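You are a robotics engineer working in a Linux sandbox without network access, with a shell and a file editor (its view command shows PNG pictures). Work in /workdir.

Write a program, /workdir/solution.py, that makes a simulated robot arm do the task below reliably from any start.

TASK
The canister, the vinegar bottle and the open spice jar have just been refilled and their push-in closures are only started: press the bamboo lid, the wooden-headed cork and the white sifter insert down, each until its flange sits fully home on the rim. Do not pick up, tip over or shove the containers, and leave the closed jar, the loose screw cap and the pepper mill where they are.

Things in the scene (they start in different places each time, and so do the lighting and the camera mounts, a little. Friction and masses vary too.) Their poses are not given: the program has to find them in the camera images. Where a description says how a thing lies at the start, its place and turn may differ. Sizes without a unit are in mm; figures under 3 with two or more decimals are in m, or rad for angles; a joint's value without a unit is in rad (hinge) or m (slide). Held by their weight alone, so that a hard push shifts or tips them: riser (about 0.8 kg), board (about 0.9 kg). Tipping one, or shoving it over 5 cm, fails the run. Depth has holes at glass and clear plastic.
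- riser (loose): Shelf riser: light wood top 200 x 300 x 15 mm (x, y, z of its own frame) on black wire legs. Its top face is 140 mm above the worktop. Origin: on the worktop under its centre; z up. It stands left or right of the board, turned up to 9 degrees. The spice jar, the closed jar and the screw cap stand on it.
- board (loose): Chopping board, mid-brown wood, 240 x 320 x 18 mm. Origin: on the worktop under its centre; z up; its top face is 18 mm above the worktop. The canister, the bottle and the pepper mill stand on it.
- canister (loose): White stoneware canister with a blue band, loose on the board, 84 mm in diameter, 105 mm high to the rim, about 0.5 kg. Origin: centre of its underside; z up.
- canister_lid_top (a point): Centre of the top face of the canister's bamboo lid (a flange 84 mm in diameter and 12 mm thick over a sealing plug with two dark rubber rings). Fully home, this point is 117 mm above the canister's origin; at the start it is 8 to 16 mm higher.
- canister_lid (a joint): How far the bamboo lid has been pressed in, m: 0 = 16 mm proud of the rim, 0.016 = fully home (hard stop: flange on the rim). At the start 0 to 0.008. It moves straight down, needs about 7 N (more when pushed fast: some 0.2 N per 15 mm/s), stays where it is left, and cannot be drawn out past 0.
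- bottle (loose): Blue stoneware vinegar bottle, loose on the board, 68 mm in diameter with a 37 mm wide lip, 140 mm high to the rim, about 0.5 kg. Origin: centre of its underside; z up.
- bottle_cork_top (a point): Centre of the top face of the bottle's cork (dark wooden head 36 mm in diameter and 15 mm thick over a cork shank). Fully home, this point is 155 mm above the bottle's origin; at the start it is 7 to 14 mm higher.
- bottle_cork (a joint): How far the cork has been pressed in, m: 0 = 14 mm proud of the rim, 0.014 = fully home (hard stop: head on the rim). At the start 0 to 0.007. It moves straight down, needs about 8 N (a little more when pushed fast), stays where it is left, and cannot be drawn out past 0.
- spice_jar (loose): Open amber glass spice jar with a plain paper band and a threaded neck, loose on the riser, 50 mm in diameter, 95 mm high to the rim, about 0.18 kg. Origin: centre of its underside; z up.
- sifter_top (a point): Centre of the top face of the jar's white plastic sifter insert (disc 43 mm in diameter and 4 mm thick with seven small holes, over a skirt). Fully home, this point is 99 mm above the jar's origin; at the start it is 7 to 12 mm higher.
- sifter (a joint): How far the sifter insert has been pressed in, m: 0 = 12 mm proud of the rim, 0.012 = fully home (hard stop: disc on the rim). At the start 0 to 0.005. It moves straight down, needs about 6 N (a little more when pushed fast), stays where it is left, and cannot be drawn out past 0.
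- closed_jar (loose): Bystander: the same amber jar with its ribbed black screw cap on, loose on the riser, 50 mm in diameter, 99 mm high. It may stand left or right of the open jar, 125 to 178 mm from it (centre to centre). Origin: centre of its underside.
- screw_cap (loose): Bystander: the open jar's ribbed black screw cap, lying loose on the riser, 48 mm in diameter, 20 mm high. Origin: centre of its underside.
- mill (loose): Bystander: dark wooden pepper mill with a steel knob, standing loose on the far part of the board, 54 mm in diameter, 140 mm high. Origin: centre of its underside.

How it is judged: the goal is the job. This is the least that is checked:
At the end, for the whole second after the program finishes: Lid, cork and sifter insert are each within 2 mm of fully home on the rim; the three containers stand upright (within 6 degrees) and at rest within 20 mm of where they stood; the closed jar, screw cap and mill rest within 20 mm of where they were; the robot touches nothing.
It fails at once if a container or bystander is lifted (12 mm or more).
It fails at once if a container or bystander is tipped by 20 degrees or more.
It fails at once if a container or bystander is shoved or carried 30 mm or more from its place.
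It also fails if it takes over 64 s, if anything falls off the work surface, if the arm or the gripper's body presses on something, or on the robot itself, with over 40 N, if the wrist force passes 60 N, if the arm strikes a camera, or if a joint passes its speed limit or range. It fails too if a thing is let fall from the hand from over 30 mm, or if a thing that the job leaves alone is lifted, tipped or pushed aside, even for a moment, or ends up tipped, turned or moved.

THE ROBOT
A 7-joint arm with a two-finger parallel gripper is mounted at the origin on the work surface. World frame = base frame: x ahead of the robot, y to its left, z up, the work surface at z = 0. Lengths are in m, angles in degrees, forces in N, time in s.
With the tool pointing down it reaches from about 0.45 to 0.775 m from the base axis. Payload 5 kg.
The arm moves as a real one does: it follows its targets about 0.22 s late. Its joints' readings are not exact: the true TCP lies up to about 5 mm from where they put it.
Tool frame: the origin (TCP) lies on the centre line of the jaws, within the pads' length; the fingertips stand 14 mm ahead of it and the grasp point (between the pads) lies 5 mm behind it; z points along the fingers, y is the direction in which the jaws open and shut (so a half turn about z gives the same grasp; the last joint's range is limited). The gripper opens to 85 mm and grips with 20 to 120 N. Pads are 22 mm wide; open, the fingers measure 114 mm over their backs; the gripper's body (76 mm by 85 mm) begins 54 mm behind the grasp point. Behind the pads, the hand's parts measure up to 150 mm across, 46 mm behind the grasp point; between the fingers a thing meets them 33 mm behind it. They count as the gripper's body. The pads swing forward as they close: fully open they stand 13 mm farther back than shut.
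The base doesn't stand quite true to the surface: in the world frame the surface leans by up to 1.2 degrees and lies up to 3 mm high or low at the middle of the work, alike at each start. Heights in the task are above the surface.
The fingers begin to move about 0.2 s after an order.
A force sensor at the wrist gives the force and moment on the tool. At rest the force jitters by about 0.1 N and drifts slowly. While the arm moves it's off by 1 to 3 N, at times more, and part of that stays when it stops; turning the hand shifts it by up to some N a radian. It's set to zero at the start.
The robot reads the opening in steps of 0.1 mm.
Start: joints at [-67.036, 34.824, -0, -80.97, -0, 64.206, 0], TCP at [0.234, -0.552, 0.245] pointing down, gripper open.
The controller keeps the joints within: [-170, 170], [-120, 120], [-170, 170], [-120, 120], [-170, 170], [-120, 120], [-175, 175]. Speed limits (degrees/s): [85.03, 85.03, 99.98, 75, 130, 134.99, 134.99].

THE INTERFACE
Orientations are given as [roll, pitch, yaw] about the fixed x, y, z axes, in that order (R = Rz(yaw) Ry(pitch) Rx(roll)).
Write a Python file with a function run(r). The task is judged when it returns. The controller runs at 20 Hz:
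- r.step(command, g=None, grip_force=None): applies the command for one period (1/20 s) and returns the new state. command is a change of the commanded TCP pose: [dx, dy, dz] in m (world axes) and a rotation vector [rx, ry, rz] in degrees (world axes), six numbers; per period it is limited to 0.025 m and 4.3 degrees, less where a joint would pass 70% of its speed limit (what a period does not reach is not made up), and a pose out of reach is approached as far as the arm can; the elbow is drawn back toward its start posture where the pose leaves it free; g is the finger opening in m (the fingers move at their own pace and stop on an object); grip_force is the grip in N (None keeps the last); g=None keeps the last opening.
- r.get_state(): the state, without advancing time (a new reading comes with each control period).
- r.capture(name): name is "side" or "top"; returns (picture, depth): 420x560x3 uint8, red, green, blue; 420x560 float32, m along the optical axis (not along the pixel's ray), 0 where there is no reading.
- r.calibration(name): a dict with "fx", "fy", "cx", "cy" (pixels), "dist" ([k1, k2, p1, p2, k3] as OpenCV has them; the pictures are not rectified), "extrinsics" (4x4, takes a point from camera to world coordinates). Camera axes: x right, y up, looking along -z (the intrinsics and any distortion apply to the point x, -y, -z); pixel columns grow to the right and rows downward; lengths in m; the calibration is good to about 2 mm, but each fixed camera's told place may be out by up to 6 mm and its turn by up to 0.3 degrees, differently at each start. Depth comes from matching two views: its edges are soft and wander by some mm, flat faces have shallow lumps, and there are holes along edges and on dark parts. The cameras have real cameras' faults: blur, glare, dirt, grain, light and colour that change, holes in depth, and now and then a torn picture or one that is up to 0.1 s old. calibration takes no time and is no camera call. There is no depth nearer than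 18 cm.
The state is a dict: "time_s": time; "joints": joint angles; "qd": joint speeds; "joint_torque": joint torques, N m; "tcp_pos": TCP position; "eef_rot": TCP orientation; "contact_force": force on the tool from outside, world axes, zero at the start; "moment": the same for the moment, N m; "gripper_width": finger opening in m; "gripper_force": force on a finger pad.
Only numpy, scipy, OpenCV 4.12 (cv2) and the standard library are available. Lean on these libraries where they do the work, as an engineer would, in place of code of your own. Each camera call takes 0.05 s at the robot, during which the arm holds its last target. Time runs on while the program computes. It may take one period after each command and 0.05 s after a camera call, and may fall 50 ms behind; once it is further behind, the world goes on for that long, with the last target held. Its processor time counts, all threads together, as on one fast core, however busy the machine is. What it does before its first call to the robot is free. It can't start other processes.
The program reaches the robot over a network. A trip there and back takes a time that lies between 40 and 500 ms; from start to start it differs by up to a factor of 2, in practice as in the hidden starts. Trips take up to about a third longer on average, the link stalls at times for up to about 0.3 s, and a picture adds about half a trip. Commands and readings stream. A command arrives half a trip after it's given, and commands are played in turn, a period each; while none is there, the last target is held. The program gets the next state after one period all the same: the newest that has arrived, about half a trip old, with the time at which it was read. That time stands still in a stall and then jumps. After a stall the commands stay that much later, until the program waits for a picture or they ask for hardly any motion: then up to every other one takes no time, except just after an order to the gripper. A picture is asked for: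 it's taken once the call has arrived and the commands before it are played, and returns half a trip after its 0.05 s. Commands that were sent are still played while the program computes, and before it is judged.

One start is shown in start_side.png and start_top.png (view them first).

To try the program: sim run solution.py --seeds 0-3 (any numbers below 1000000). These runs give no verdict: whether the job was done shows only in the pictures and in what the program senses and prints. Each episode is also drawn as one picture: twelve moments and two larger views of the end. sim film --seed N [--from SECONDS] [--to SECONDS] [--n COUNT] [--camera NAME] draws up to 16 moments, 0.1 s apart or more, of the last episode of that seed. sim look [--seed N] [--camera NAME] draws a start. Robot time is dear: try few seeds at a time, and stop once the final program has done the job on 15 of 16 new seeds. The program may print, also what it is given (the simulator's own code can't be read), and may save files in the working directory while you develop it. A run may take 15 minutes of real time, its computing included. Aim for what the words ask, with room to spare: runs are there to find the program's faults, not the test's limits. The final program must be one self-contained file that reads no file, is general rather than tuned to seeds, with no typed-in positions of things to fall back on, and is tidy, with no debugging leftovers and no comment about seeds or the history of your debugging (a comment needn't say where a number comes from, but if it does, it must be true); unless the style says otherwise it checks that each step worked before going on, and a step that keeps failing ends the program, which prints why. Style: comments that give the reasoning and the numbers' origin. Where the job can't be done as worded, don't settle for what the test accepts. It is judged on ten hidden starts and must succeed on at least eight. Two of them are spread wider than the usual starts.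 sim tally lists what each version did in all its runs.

View /workdir/start_side.png

View /workdir/start_top.png

```bash
cd /workdir; ls -la; sim --help; nproc; python3 -c "import matplotlib; print('mpl')"
```

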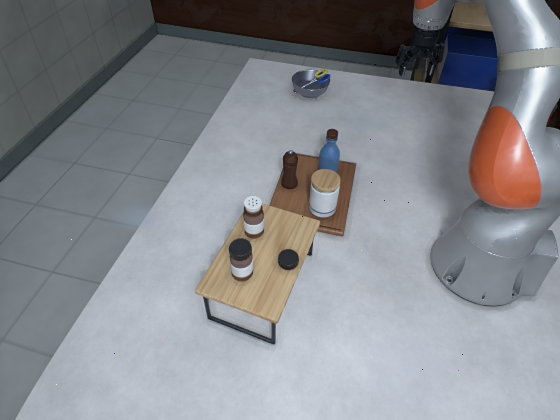

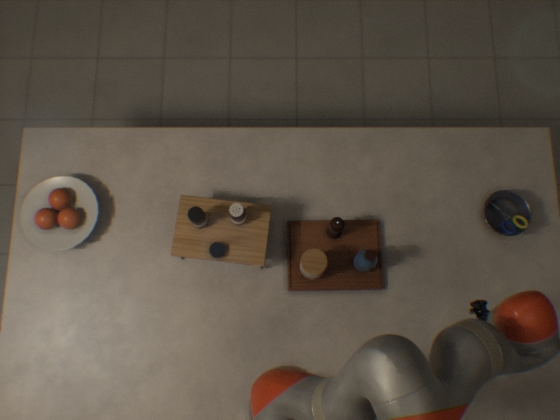

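```text
total 516
drwxr-xr-x  3 agent agent   4096 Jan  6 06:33 .
drwxr-xr-x 23 root  root    4096 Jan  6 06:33 ..
drwxr-xr-x  2 agent agent   4096 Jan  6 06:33 pics
-rw-r--r--  1 agent agent 235545 Jan  1  1970 start_side.png
-rw-r--r--  1 agent agent 277787 Jan  1  1970 start_top.png
usage: sim [-h] {run,look,film,tally} ...

positional arguments:
  {run,look,film,tally}

options:
  -h, --help            show this help message and exit
4
Traceback (most recent call last):
  File "<string>", line 1, in <module>
    import matplotlib; print('mpl')
    ^^^^^^^^^^^^^^^^^
ModuleNotFoundError: No module named 'matplotlib'
```

```bash
cd /workdir; sim run -h; sim look -h; sim film -h; mkdir -p data; cat > grab.py <<'E'
import numpy as np, pickle, time
def run(r):
    d={'state':r.get_state()}
    for n in ('top','side'):
        d[n]=[r.capture(n) for _ in range(5)]
        d[n+'_cal']=r.calibration(n)
    print(d['state'], d['top_cal'], d['side_cal'], r.get_state()['time_s'])
    import os
    k=0
    while os.path.exists(f'/workdir/data/g{k}.pkl'): k+=1
    pickle.dump(d,open(f'/workdir/data/g{k}.pkl','wb'))
E
time sim run grab.py --seeds 0-1; ls data pics
```

```text
usage: sim run [-h] [--seeds SEEDS] [--film] program

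positional arguments:
  program

options:
  -h, --help     show this help message and exit
  --seeds SEEDS
  --film
usage: sim look [-h] [--seed SEED] [--camera CAMERA]

options:
  -h, --help       show this help message and exit
  --seed SEED
  --camera CAMERA
usage: sim film [-h] [--seed SEED] [--from START] [--to STOP] [--n N]
                [--camera CAMERA]

options:
  -h, --help       show this help message and exit
  --seed SEED
  --from START
  --to STOP
  --n N
  --camera CAMERA
seed 0: ran (2.75 s)
  peaks (forces smoothed over 0.04 s; joint_speed as a share of its limit): {'wrist_N': 0.02, 'joint_speed': 0.0}
  printed:
    {'time_s': 0.0, 'joints': array([-6.70361547e+01,  3.48243297e+01,  1.80130110e-04, -8.09703397e+01,
           -1.68898534e-06,  6.42054494e+01,  1.82840297e-04]), 'qd': array([-0.08610049, -0.02055519, -0.07043032,  0.00266707,  0.04697431,
            0.14133326,  0.00954019]), 'joint_torque': array([ 2.57980835e-01, -5.77105813e+01, -3.88594659e-01,  2.40371637e+01,
           -6.35669227e-01, -2.04111026e-02,  1.31293766e-02]), 'tcp_pos': array([ 0.23408753, -0.55244015,  0.24532192]), 'eef_rot': array([-1.79999899e+02,  1.18833790e-04, -6.70361889e+01]), 'contact_force': array([0., 0., 0.]), 'moment': array([-0.00142449, -0.00092141, -0.00214265]), 'gripper_force': 0.0, 'gripper_width': 0.085426} {'fx': 532.4666666666667, 'fy': 532.4666666666667, 'cx': 284.98333333333335, 'cy': 223.5, 'dist': array([-0.0007,  0.    ,  0.    ,  0.    ,  0.    ]), 'extrinsics': array([[ 0.01864344,  0.97858544, -0.20499504,  0.20412386],
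           [-0.99980361,  0.0168688 , -0.01040133, -0.03397998],
           [-0.00672057,  0.2051487 ,  0.97870774,  1.78560109],
           [ 0.        ,  0.        ,  0.        ,  1.        ]])} {'fx': 415.0125, 'fy': 415.0125, 'cx': 285.3625, 'cy': 185.525, 'dist': array([ 0.16, -0.22,  0.  ,  0.  ,  0.  ]), 'extrinsics': array([[-0.97106909,  0.1715318 , -0.1661375 ,  0.3559733 ],
           [-0.2387685 , -0.68637389,  0.68693558,  0.78075239],
           [ 0.00379886,  0.7067303 ,  0.70747286,  0.98024542],
           [ 0.        ,  0.        ,  0.        ,  1.        ]])} 1.4167
seed 1: ran (3.3 s)
  peaks (forces smoothed over 0.04 s; joint_speed as a share of its limit): {'wrist_N': 0.02, 'joint_speed': 0.0}
  printed:
    {'time_s': 0.0, 'joints': array([-6.70360397e+01,  3.48244351e+01,  1.97687998e-05, -8.09704542e+01,
            3.07937777e-05,  6.42057536e+01, -4.44423456e-05]), 'qd': array([-0.07357166,  0.01126355,  0.09303261,  0.07678702,  0.05772914,
            0.07629884,  0.03408646]), 'joint_torque': array([ 2.59894650e-01, -5.76963407e+01, -3.81748684e-01,  2.40541155e+01,
           -6.22983883e-01, -1.49417153e-02,  1.29064071e-02]), 'tcp_pos': array([ 0.2340863 , -0.55243779,  0.2453201 ]), 'eef_rot': array([-1.79999961e+02,  6.42823250e-04, -6.70359924e+01]), 'contact_force': array([0., 0., 0.]), 'moment': array([ 0.00211439, -0.00483763,  0.00143126]), 'gripper_force': 0.0, 'gripper_width': 0.085426} {'fx': 532.4666666666667, 'fy': 532.4666666666667, 'cx': 284.98333333333335, 'cy': 223.5, 'dist': array([-0.0007,  0.    ,  0.    ,  0.    ,  0.    ]), 'extrinsics': array([[-0.0753211 ,  0.97478264, -0.21006078,  0.20331255],
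           [-0.99709971, -0.07592998,  0.00517667, -0.01312014],
           [-0.01090378,  0.20984145,  0.97767462,  1.76770779],
           [ 0.        ,  0.        ,  0.        ,  1.        ]])} {'fx': 415.0125, 'fy': 415.0125, 'cx': 285.3625, 'cy': 185.525, 'dist': array([ 0.16, -0.22,  0.  ,  0.  ,  0.  ]), 'extrinsics': array([[-0.97898192,  0.14773588, -0.14060055,  0.37241097],
           [-0.20386708, -0.68957465,  0.69492806,  0.77823081],
           [ 0.00571123,  0.70898583,  0.7051996 ,  0.97588575],
           [ 0.        ,  0.        ,  0.        ,  1.        ]])} 1.95
2 run
data:
g0.pkl
g1.pkl

pics:

real	0m10.787s
user	0m0.040s
sys	0m0.000s
```

```bash
cd /workdir; time sim run grab.py --seeds 2-11 | grep seed; cat > v.py <<'E'
import pickle,numpy as np,cv2,sys
def cloud(dep,cal):
    K=np.array([[cal['fx'],0,cal['cx']],[0,cal['fy'],cal['cy']],[0,0,1]])
    u,v=np.meshgrid(np.arange(560.),np.arange(420.))
    n=cv2.undistortPoints(np.stack([u,v],-1).reshape(-1,1,2),K,np.array(cal['dist'])).reshape(420,560,2)
    p=np.stack([n[...,0]*dep,-n[...,1]*dep,-dep],-1)
    T=cal['extrinsics'];return p@T[:3,:3].T+T[:3,3]
if __name__=='__main__':
  for k in map(int,sys.argv[1:]):
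    d=pickle.load(open(f'data/g{k}.pkl','rb'))
    rows=[]
    for n,(x0,y0) in (('top',(150,150)),('side',(150,90))):
        im,dep=d[n][0]
        P=cloud(dep,d[n+'_cal'])
        z=cv2.applyColorMap(np.clip((P[...,2]+.02)/.3*255,0,255).astype('u1'),cv2.COLORMAP_TURBO); z[dep==0]=0
        h=170 if n=='top' else 260
        rows.append(np.hstack([im[y0:y0+h,x0:x0+270,::-1],z[y0:y0+h,x0:x0+270]]))
    cv2.imwrite(f'pics/v{k}.png',cv2.resize(np.vstack(rows),None,fx=3,fy=3,interpolation=cv2.INTER_NEAREST))
E
python3 v.py 0 1
python3 -c "
import pickle,numpy as np,cv2
for n in ('top','side'):
  a=[pickle.load(open(f'data/g{k}.pkl','rb'))[n][0][0][...,::-1] for k in range(12)]
  cv2.imwrite(f'pics/all_{n}.png',np.vstack([np.hstack(a[i*3:i*3+3]) for i in range(4)]))
"
```

View /workdir/pics/v0.png

View /workdir/pics/all_top.png

View /workdir/pics/all_side.png

```text
seed 2: ran (2.71 s)
seed 3: ran (2.73 s)
seed 4: ran (3.06 s)
seed 5: ran (2.73 s)
seed 6: ran (2.82 s)
seed 7: ran (2.91 s)
seed 8: ran (3.11 s)
seed 9: ran (2.64 s)
seed 10: ran (3.28 s)
seed 11: ran (3.38 s)

real	0m33.751s
user	0m0.025s
sys	0m0.010s
```

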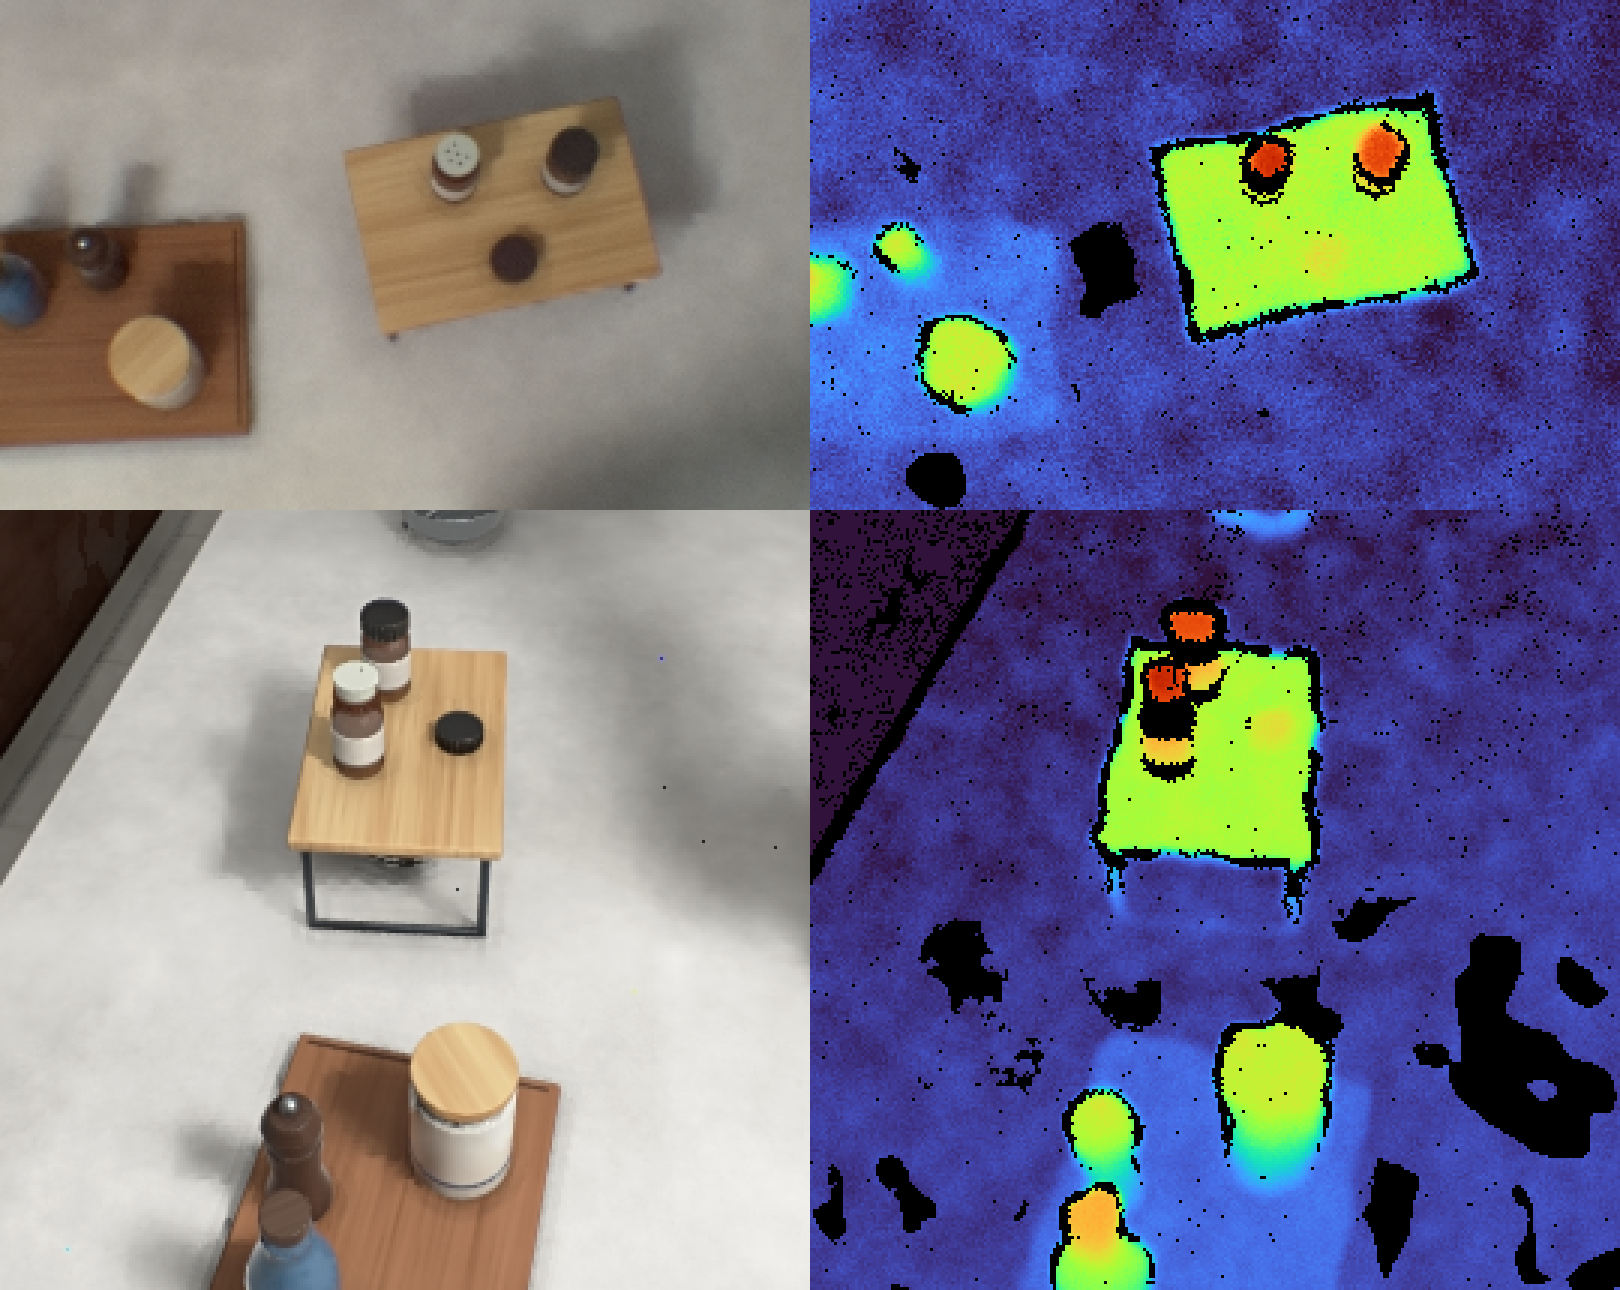

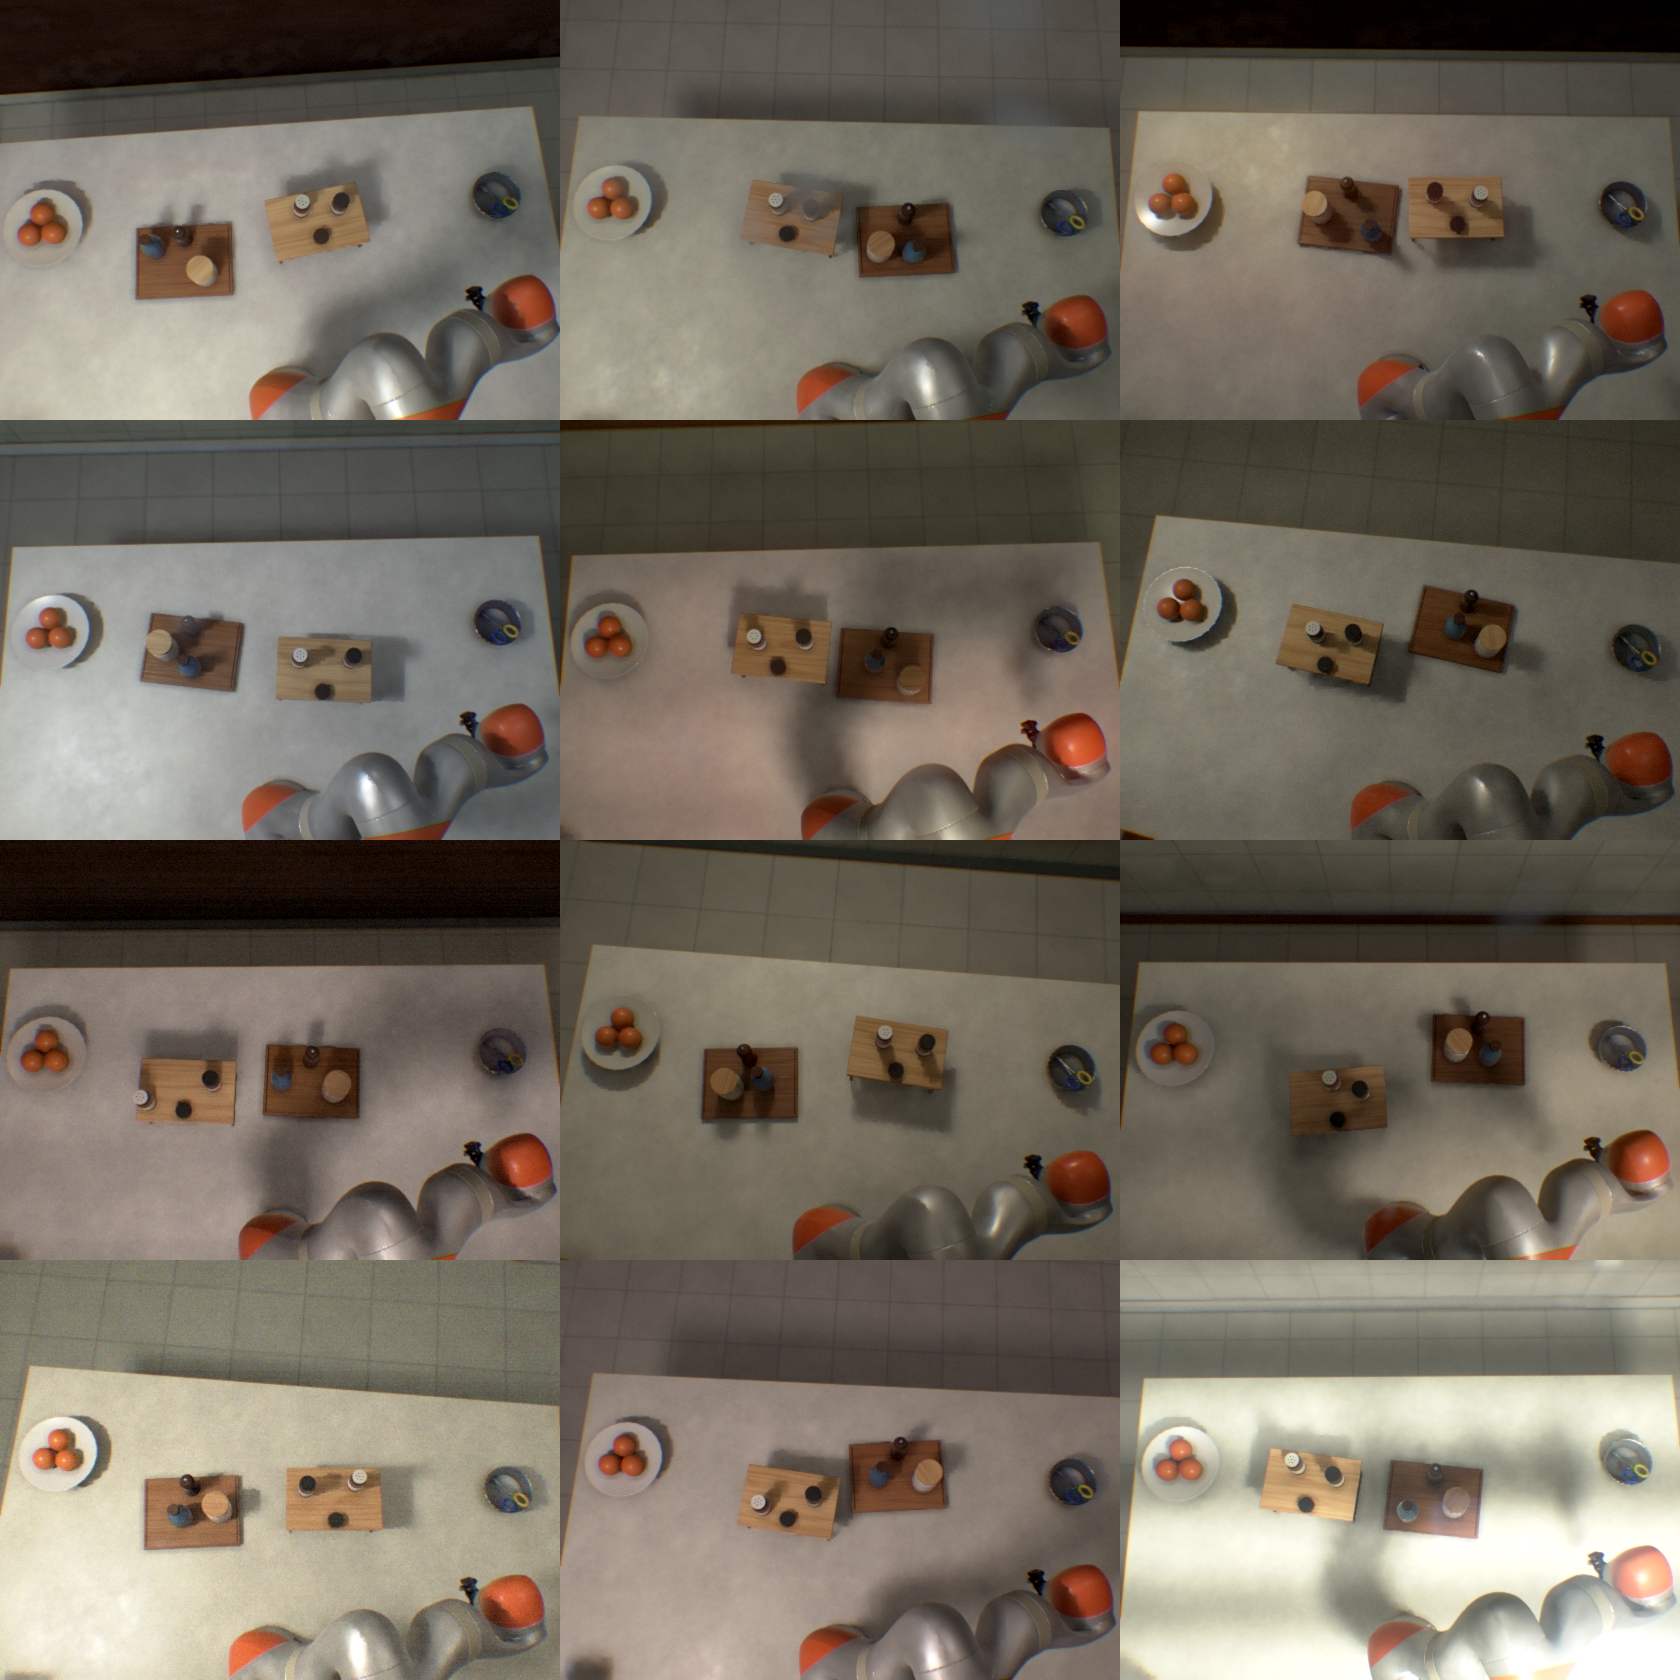

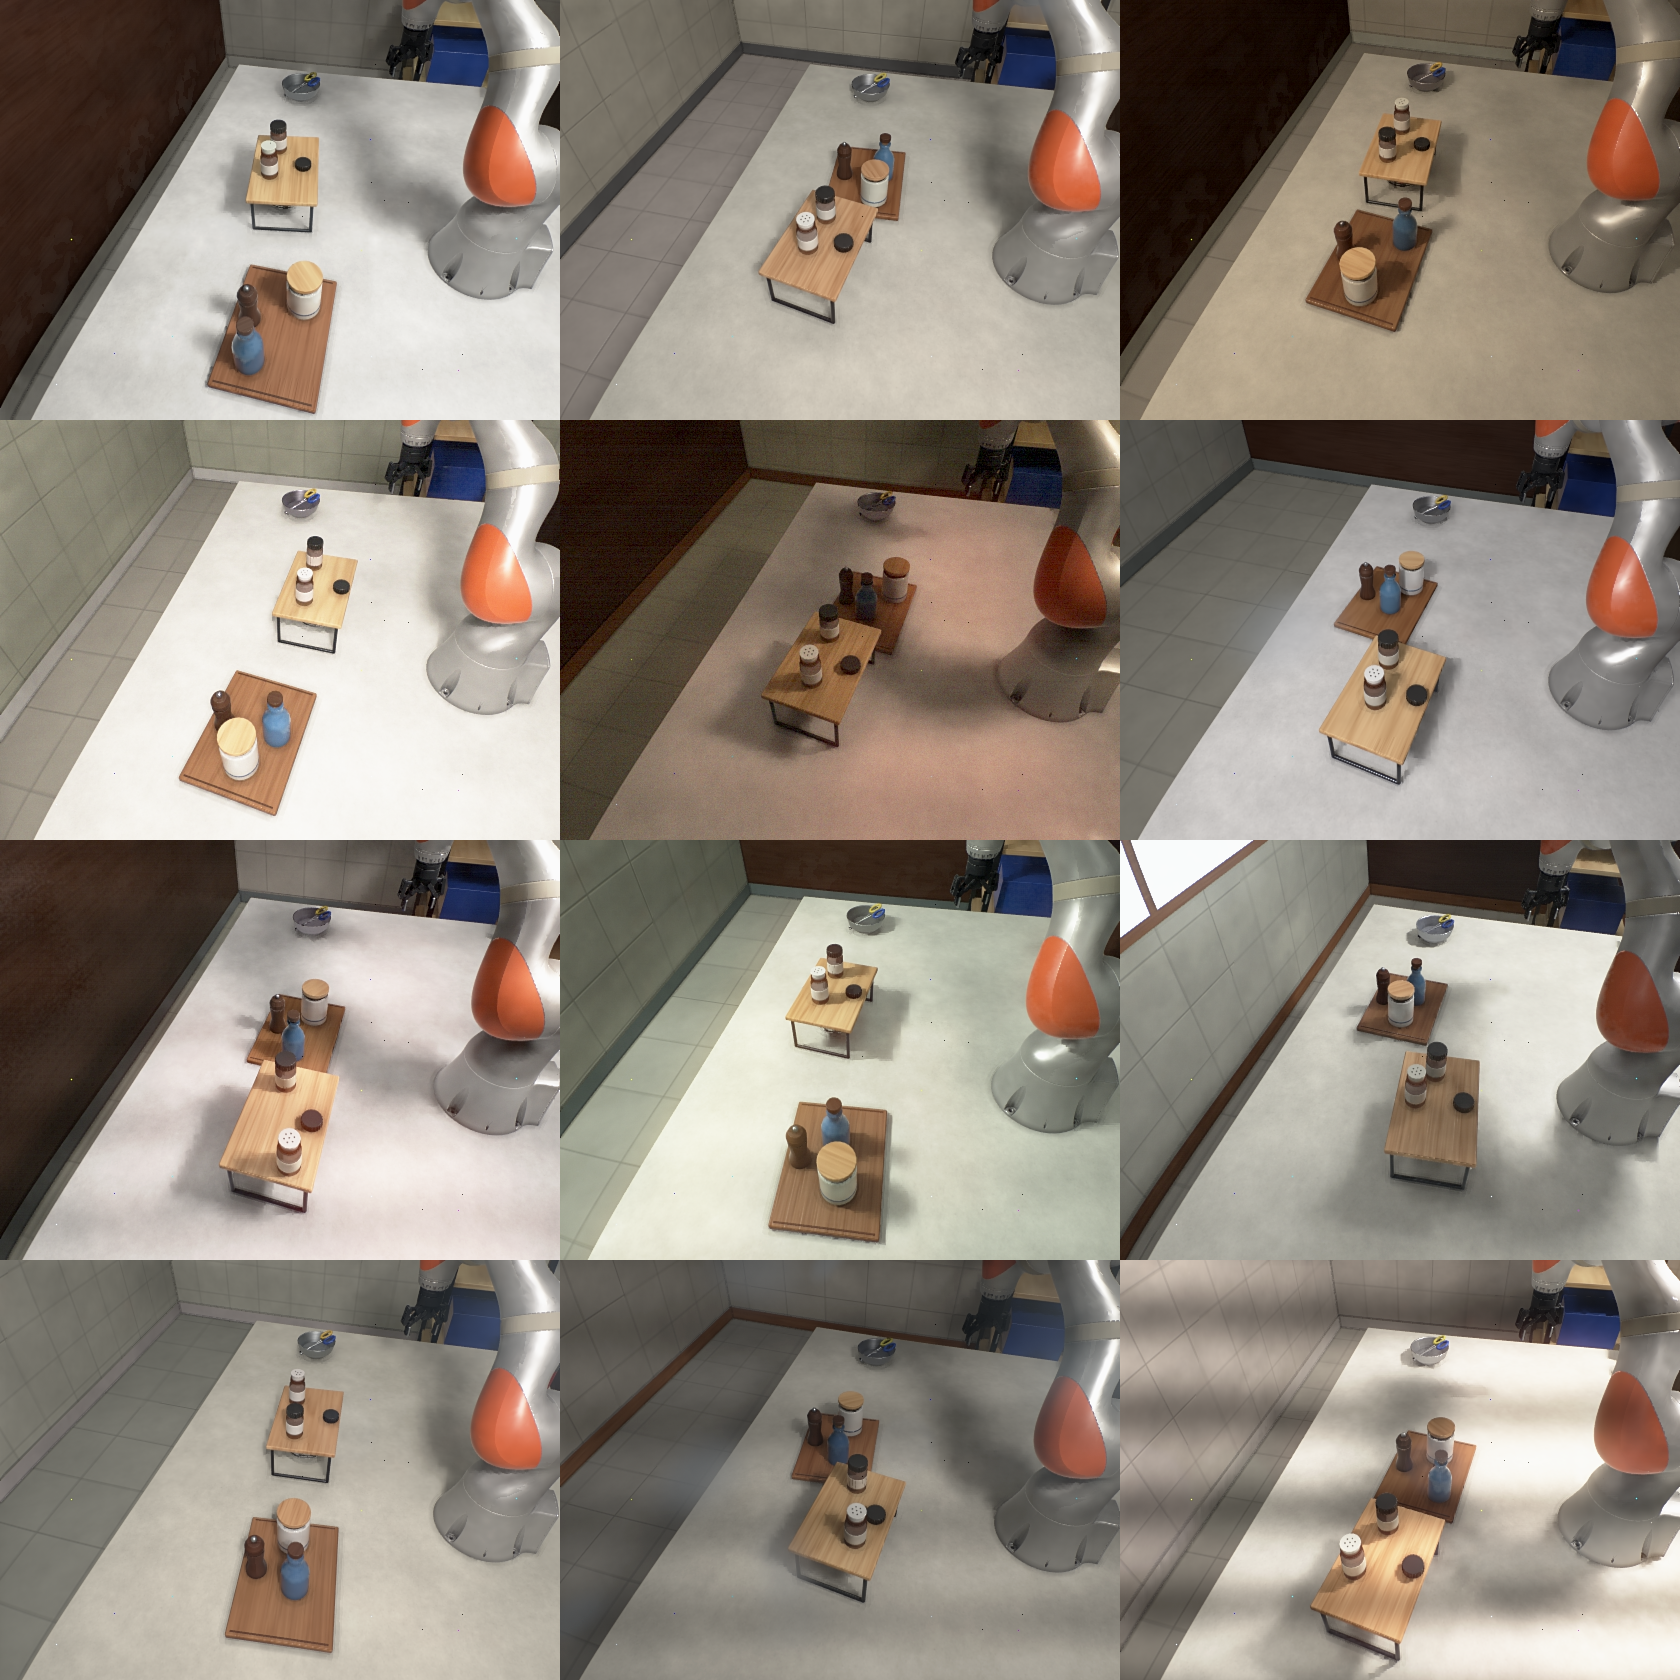

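```bash
cd /workdir; cat > v2.py <<'E'
import pickle,numpy as np,cv2,sys,warnings
warnings.simplefilter('ignore')
from v import cloud
rows=[]
for k in range(12):
    d=pickle.load(open(f'data/g{k}.pkl','rb'))
    row=[]
    for n in ('top','side'):
        im=np.median([f[0] for f in d[n]],0).astype('u1')
        D=np.array([f[1] for f in d[n]]);D[D==0]=np.nan
        dep=np.nanmedian(D,0)
        P=cloud(dep,d[n+'_cal'])
        m=(P[...,0]>.3)&(P[...,0]<.85)&(abs(P[...,1])<.55)&(abs(P[...,2])<.04)
        Q=P[m];A=np.c_[Q[:,0]-.6,Q[:,1],np.ones(len(Q))];w=np.ones(len(Q),bool)
        for t in (.015,.01,.006,.005,.005,.005):
            c=np.linalg.lstsq(A[w],Q[w,2],rcond=None)[0];w=abs(A@c-Q[:,2])<t
        print(k,n,np.round(np.degrees(c[:2]),2),round(c[2]*1e3,1),round(np.std((A@c-Q[:,2])[w])*1e3,2),np.isnan(D).mean((1,2)).round(2),np.isnan(dep).mean().round(2))
        h=P[...,2]-(c[0]*(P[...,0]-.6)+c[1]*P[...,1]+c[2])
        z=cv2.applyColorMap(np.clip((np.nan_to_num(h)+.02)/.3*255,0,255).astype('u1'),cv2.COLORMAP_TURBO); z[np.isnan(dep)]=0
        row.append(z[130:330,110:440] if n=='top' else np.rot90(z[80:410,180:380],-1))
    rows.append(np.hstack(row))
cv2.imwrite('pics/h.png',cv2.resize(np.vstack([np.hstack(rows[2*i:2*i+2]) for i in range(6)]),None,fx=1.5,fy=1.5,interpolation=cv2.INTER_NEAREST))
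E
python3 v2.py
```

View /workdir/pics/h.png

```text
0 top [-0.52  0.85] -2.6 2.64 [0.12 0.12 0.12 0.12 0.12] 0.02
0 side [-0.71  0.57] -4.2 2.11 [0.14 0.14 0.13 0.14 0.13] 0.03
1 top [-0.88  0.64] -3.1 2.64 [0.08 0.08 0.08 0.07 0.08] 0.02
1 side [-0.75  0.66] -8.0 1.98 [0.12 0.12 0.12 0.12 0.12] 0.03
2 top [-0.74  0.33] 7.3 2.65 [0.09 0.1  0.1  0.09 0.1 ] 0.02
2 side [-0.39  0.32] 0.6 1.98 [0.14 0.14 0.14 0.14 0.14] 0.04
3 top [-0.65  0.61] -13.3 2.69 [0.13 0.13 0.14 0.14 0.14] 0.02
3 side [-0.42  0.7 ] -7.2 2.11 [0.19 0.17 0.17 0.19 0.17] 0.03
4 top [-0.62  0.61] -14.0 2.62 [0.08 0.09 0.09 0.09 0.09] 0.02
4 side [-0.65  0.64] -8.2 2.0 [0.12 0.12 0.13 0.12 0.12] 0.03
5 top [-0.51  0.68] 1.7 2.64 [0.07 0.07 0.07 0.07 0.07] 0.02
5 side [-0.28  0.69] -0.5 2.04 [0.13 0.13 0.13 0.13 0.13] 0.04
6 top [-0.48  0.5 ] 8.1 2.63 [0.1  0.1  0.11 0.1  0.11] 0.02
6 side [-0.42  0.56] 4.0 2.0 [0.09 0.09 0.09 0.09 0.09] 0.03
7 top [-0.42  0.68] -3.1 2.65 [0.08 0.08 0.08 0.08 0.08] 0.02
7 side [-0.54  0.61] -3.1 2.02 [0.12 0.13 0.13 0.13 0.13] 0.03
8 top [-0.72  0.4 ] 2.4 2.66 [0.07 0.07 0.07 0.07 0.07] 0.02
8 side [-0.62  0.37] 4.1 2.0 [0.1 0.1 0.1 0.1 0.1] 0.04
9 top [-0.51  0.57] -6.2 2.66 [0.14 0.13 0.11 0.13 0.13] 0.02
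9 side [-0.72  0.83] -11.2 2.12 [0.11 0.11 0.12 0.11 0.11] 0.03
10 top [-0.78  0.84] -6.3 2.65 [0.07 0.07 0.08 0.08 0.08] 0.02
10 side [-0.53  0.69] -1.0 1.97 [0.12 0.12 0.12 0.12 0.12] 0.04
11 top [-0.79  0.67] -1.6 2.67 [0.14 0.13 0.12 0.14 0.14] 0.02
11 side [-0.48  0.66] -2.8 2.06 [0.14 0.15 0.14 0.15 0.16] 0.03
```

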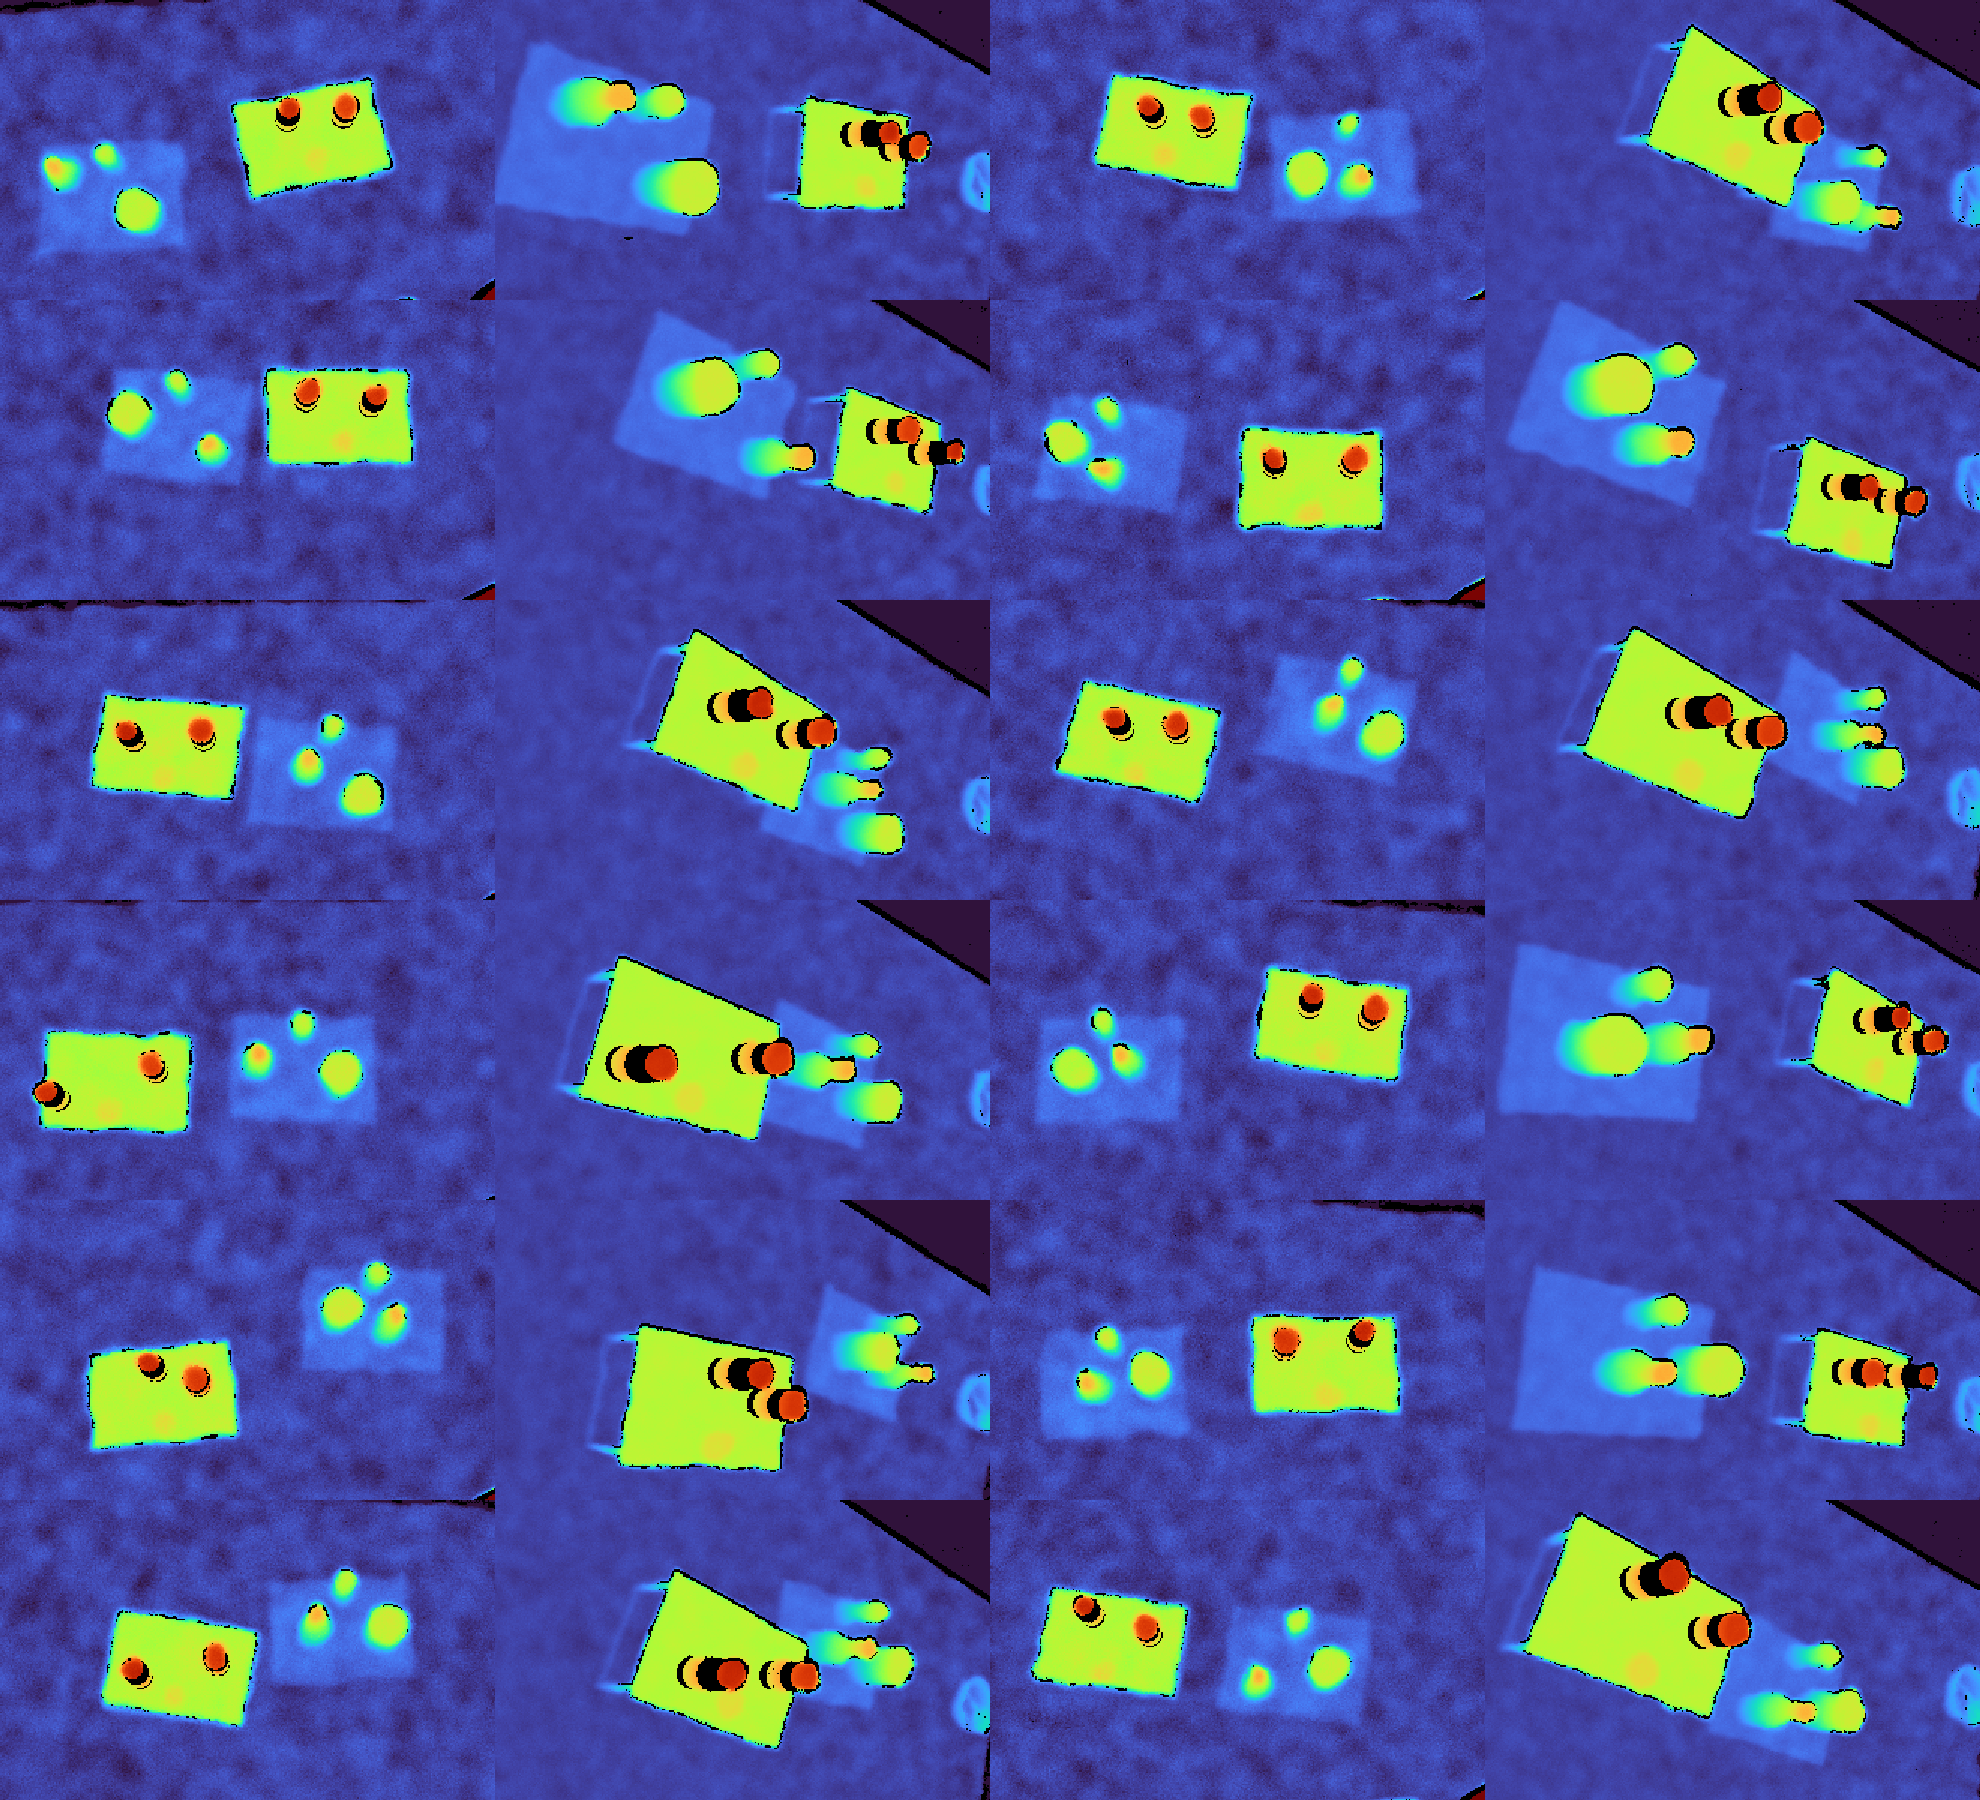

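```bash
cd /workdir; cat > per.py <<'E'
import warnings
from collections import namedtuple

import cv2
import numpy as np
from scipy import ndimage

# Sizes from the task sheet, in m. `home` is the height of the closure's top face above
# the worktop when fully pressed in, `proud` the range by which it starts out higher.
Closure = namedtuple("Closure", "name radius thickness home proud force")
BOARD_TOP, RISER_TOP = 0.018, 0.140
LID = Closure("lid", 0.042, 0.012, BOARD_TOP + 0.117, (0.008, 0.016), 7.0)
CORK = Closure("cork", 0.018, 0.015, BOARD_TOP + 0.155, (0.007, 0.014), 8.0)
SIFTER = Closure("sifter", 0.0215, 0.004, RISER_TOP + 0.099, (0.007, 0.012), 6.0)
CLOSURES = (LID, CORK, SIFTER)

MIDDLE = np.array([0.61, 0.0])
FRAMES = 5


class Failed(Exception):
    """A step did not work; the message says why."""


def start_height(closure):
    return closure.home + np.mean(closure.proud)


class View:
    """One camera's picture and point cloud, with heights measured from the worktop."""

    def __init__(self, frames, cal):
        self.K = np.array([[cal["fx"], 0, cal["cx"]], [0, cal["fy"], cal["cy"]], [0, 0, 1]])
        self.dist = np.asarray(cal["dist"], float)
        pose = np.asarray(cal["extrinsics"], float)
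        self.R = pose[:3, :3] * [1, -1, -1]  # OpenCV's camera axes
        self.origin = pose[:3, 3]
        self.picture = np.median([f[0] for f in frames], axis=0).astype(np.float32)
        depth = np.ma.median(np.ma.masked_equal([f[1] for f in frames], 0), axis=0).filled(np.nan)
        rows, cols = np.indices(depth.shape, dtype=np.float32)
        plane = cv2.undistortPoints(np.dstack([cols, rows]).reshape(-1, 1, 2), self.K, self.dist)
        rays = np.dstack([plane.reshape(*depth.shape, 2), np.ones(depth.shape)]) @ self.R.T
        offsets = rays * depth[..., None]
        self.slope, level = self.fit_worktop(self.origin + offsets)
        self.level=level
        points = self.origin + offsets * self.origin[2] / (self.origin[2] - level)
        self.xy = points[..., :2]
        self.height = points[..., 2] - (self.xy - MIDDLE) @ self.slope
        self.in_work = (np.abs(self.xy - MIDDLE) < (0.28, 0.56)).all(axis=-1)

    @staticmethod
    def fit_worktop(points):
        p = points[::3, ::3].reshape(-1, 3)
        p = p[(np.abs(p - [*MIDDLE, 0]) < (0.28, 0.56, 0.04)).all(axis=1)]
        A = np.c_[p[:, :2] - MIDDLE, np.ones(len(p))]
        keep = np.ones(len(p), bool)
        for band in (0.015, 0.010, 0.007, 0.005, 0.005, 0.005):
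            fit = np.linalg.lstsq(A[keep], p[keep, 2], rcond=None)[0]
            keep = np.abs(A @ fit - p[:, 2]) < band
        return fit[:2], fit[2]

    def colours(self, xy, height):
        z = height + (xy - MIDDLE) @ self.slope
        p = (np.concatenate([xy, z[..., None]], axis=-1) - self.origin) @ self.R
        uv = cv2.projectPoints(p.reshape(-1, 3), np.zeros(3), np.zeros(3), self.K, self.dist)[0]
        uv = uv.reshape(*xy.shape).astype(np.float32)
        return cv2.remap(self.picture, uv, None, cv2.INTER_CUBIC)

    def blobs(self, mask):
        labels, count = ndimage.label(mask & self.in_work)
        return [b for b in (labels == i + 1 for i in range(count)) if b.sum() >= 12]

def rough(top):
    px=((top.origin[2]-0.15)/top.K[0,0])**2
    out=[]
    for b in top.blobs(top.height>0.11):
        out.append((np.median(top.xy[b],0).round(3),round(b.sum()*px*1e4,1),np.percentile(top.height[b],90).round(3)))
    return out
E
cat > t.py <<'E'
import pickle,time
from per import *
for k in range(12):
    d=pickle.load(open(f'data/g{k}.pkl','rb'))
    t=time.time();top=View(d['top'],d['top_cal']);print(k,time.time()-t)
    for o in rough(top):print('  ',o)
    for b in top.blobs(top.height>.21): print('   jar',np.median(top.xy[b],0).round(3),b.sum(),np.percentile(top.height[b],75).round(3),np.median(top.picture[b],0))
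E
python3 t.py
```

```text
0 0.1500406265258789
   (array([ 0.55 , -0.124]), np.float64(485.7), np.float64(0.156))
   (array([0.55 , 0.308]), np.float64(11.0), np.float64(0.143))
   (array([0.521, 0.402]), np.float64(22.9), np.float64(0.173))
   (array([0.428, 0.248]), np.float64(55.8), np.float64(0.145))
   jar [ 0.591 -0.189] 159 0.232 [47. 39. 37.]
   jar [ 0.595 -0.078] 139 0.245 [157. 157. 143.]
1 0.13359642028808594
   (array([0.562, 0.15 ]), np.float64(501.2), np.float64(0.162))
   (array([ 0.592, -0.219]), np.float64(8.2), np.float64(0.141))
   (array([ 0.483, -0.13 ]), np.float64(56.2), np.float64(0.147))
   (array([ 0.469, -0.233]), np.float64(23.4), np.float64(0.177))
   jar [0.594 0.194] 133 0.246 [147. 143. 132.]
   jar [0.577 0.088] 164 0.237 [78.  72.  69.5]
2 0.11004257202148438
   (array([ 0.58 , -0.179]), np.float64(507.5), np.float64(0.164))
   (array([0.656, 0.161]), np.float64(11.3), np.float64(0.15))
   (array([0.585, 0.262]), np.float64(52.7), np.float64(0.151))
   (array([0.511, 0.086]), np.float64(19.5), np.float64(0.177))
   jar [ 0.615 -0.114] 175 0.24 [53. 25. 21.]
   jar [ 0.608 -0.251] 133 0.242 [134. 126. 113.]
3 0.13677597045898438
   (array([0.624, 0.283]), np.float64(13.2), np.float64(0.143))
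   (array([0.556, 0.371]), np.float64(49.3), np.float64(0.149))
   (array([ 0.457, -0.145]), np.float64(521.6), np.float64(0.164))
   (array([0.488, 0.283]), np.float64(21.9), np.float64(0.178))
   jar [ 0.485 -0.228] 196 0.236 [32. 28. 31.]
   jar [ 0.488 -0.065] 121 0.244 [155. 156. 157.]
4 0.11587882041931152
   (array([0.557, 0.174]), np.float64(496.5), np.float64(0.159))
   (array([ 0.596, -0.175]), np.float64(12.0), np.float64(0.149))
   (array([ 0.513, -0.117]), np.float64(21.4), np.float64(0.171))
   (array([ 0.443, -0.229]), np.float64(48.7), np.float64(0.151))
   jar [0.573 0.098] 179 0.239 [36. 25. 20.]
   jar [0.574 0.245] 127 0.249 [145. 136. 120.]
5 0.11096358299255371
   (array([ 0.722, -0.184]), np.float64(12.4), np.float64(0.144))
   (array([0.518, 0.244]), np.float64(494.7), np.float64(0.161))
   (array([ 0.628, -0.146]), np.float64(20.3), np.float64(0.17))
   (array([ 0.586, -0.259]), np.float64(51.8), np.float64(0.149))
   jar [0.543 0.283] 146 0.249 [130. 125. 110.]
   jar [0.543 0.161] 178 0.242 [20. 17. 12.]
6 0.11022639274597168
   (array([ 0.602, -0.109]), np.float64(13.7), np.float64(0.146))
   (array([0.48 , 0.278]), np.float64(513.4), np.float64(0.157))
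   (array([ 0.527, -0.016]), np.float64(21.3), np.float64(0.184))
   (array([ 0.498, -0.186]), np.float64(52.5), np.float64(0.152))
   jar [0.499 0.193] 148 0.234 [29. 24. 22.]
   jar [0.445 0.392] 137 0.245 [160. 146. 136.]
7 0.10779523849487305
   (array([ 0.602, -0.161]), np.float64(494.3), np.float64(0.167))
   (array([0.573, 0.322]), np.float64(12.3), np.float64(0.145))
   (array([0.493, 0.265]), np.float64(19.7), np.float64(0.178))
   (array([0.467, 0.369]), np.float64(49.1), np.float64(0.143))
   jar [ 0.639 -0.109] 141 0.246 [138. 130. 114.]
   jar [ 0.622 -0.238] 209 0.239 [31. 22. 16.]
8 0.1051173210144043
   (array([ 0.7  , -0.264]), np.float64(13.0), np.float64(0.144))
   (array([ 0.62 , -0.184]), np.float64(50.3), np.float64(0.153))
   (array([ 0.592, -0.29 ]), np.float64(23.5), np.float64(0.176))
   (array([0.431, 0.194]), np.float64(528.0), np.float64(0.16))
   jar [0.484 0.213] 135 0.247 [103.  97.  82.]
   jar [0.454 0.119] 190 0.237 [17. 14. 10.]
9 0.12438344955444336
   (array([ 0.526, -0.152]), np.float64(513.9), np.float64(0.161))
   (array([0.549, 0.304]), np.float64(13.3), np.float64(0.15))
   (array([0.483, 0.208]), np.float64(52.7), np.float64(0.15))
   (array([0.446, 0.323]), np.float64(23.6), np.float64(0.176))
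   jar [ 0.584 -0.222] 132 0.248 [200. 189. 170.]
   jar [ 0.553 -0.07 ] 218 0.238 [49. 46. 40.]
10 0.1333475112915039
   (array([ 0.693, -0.156]), np.float64(15.0), np.float64(0.141))
   (array([ 0.598, -0.097]), np.float64(20.1), np.float64(0.18))
   (array([ 0.599, -0.247]), np.float64(52.2), np.float64(0.15))
   (array([0.484, 0.182]), np.float64(521.1), np.float64(0.157))
   jar [0.494 0.103] 167 0.237 [36. 29. 27.]
   jar [0.46  0.263] 149 0.249 [185. 168. 160.]
11 0.10027837753295898
   (array([0.518, 0.302]), np.float64(494.7), np.float64(0.16))
   (array([ 0.568, -0.091]), np.float64(13.1), np.float64(0.145))
   (array([ 0.468, -0.155]), np.float64(50.3), np.float64(0.147))
   (array([ 0.437, -0.007]), np.float64(20.5), np.float64(0.181))
   jar [0.578 0.34 ] 112 0.247 [235.5 236.5 217. ]
   jar [0.536 0.217] 184 0.237 [87.5 88.  86. ]
```

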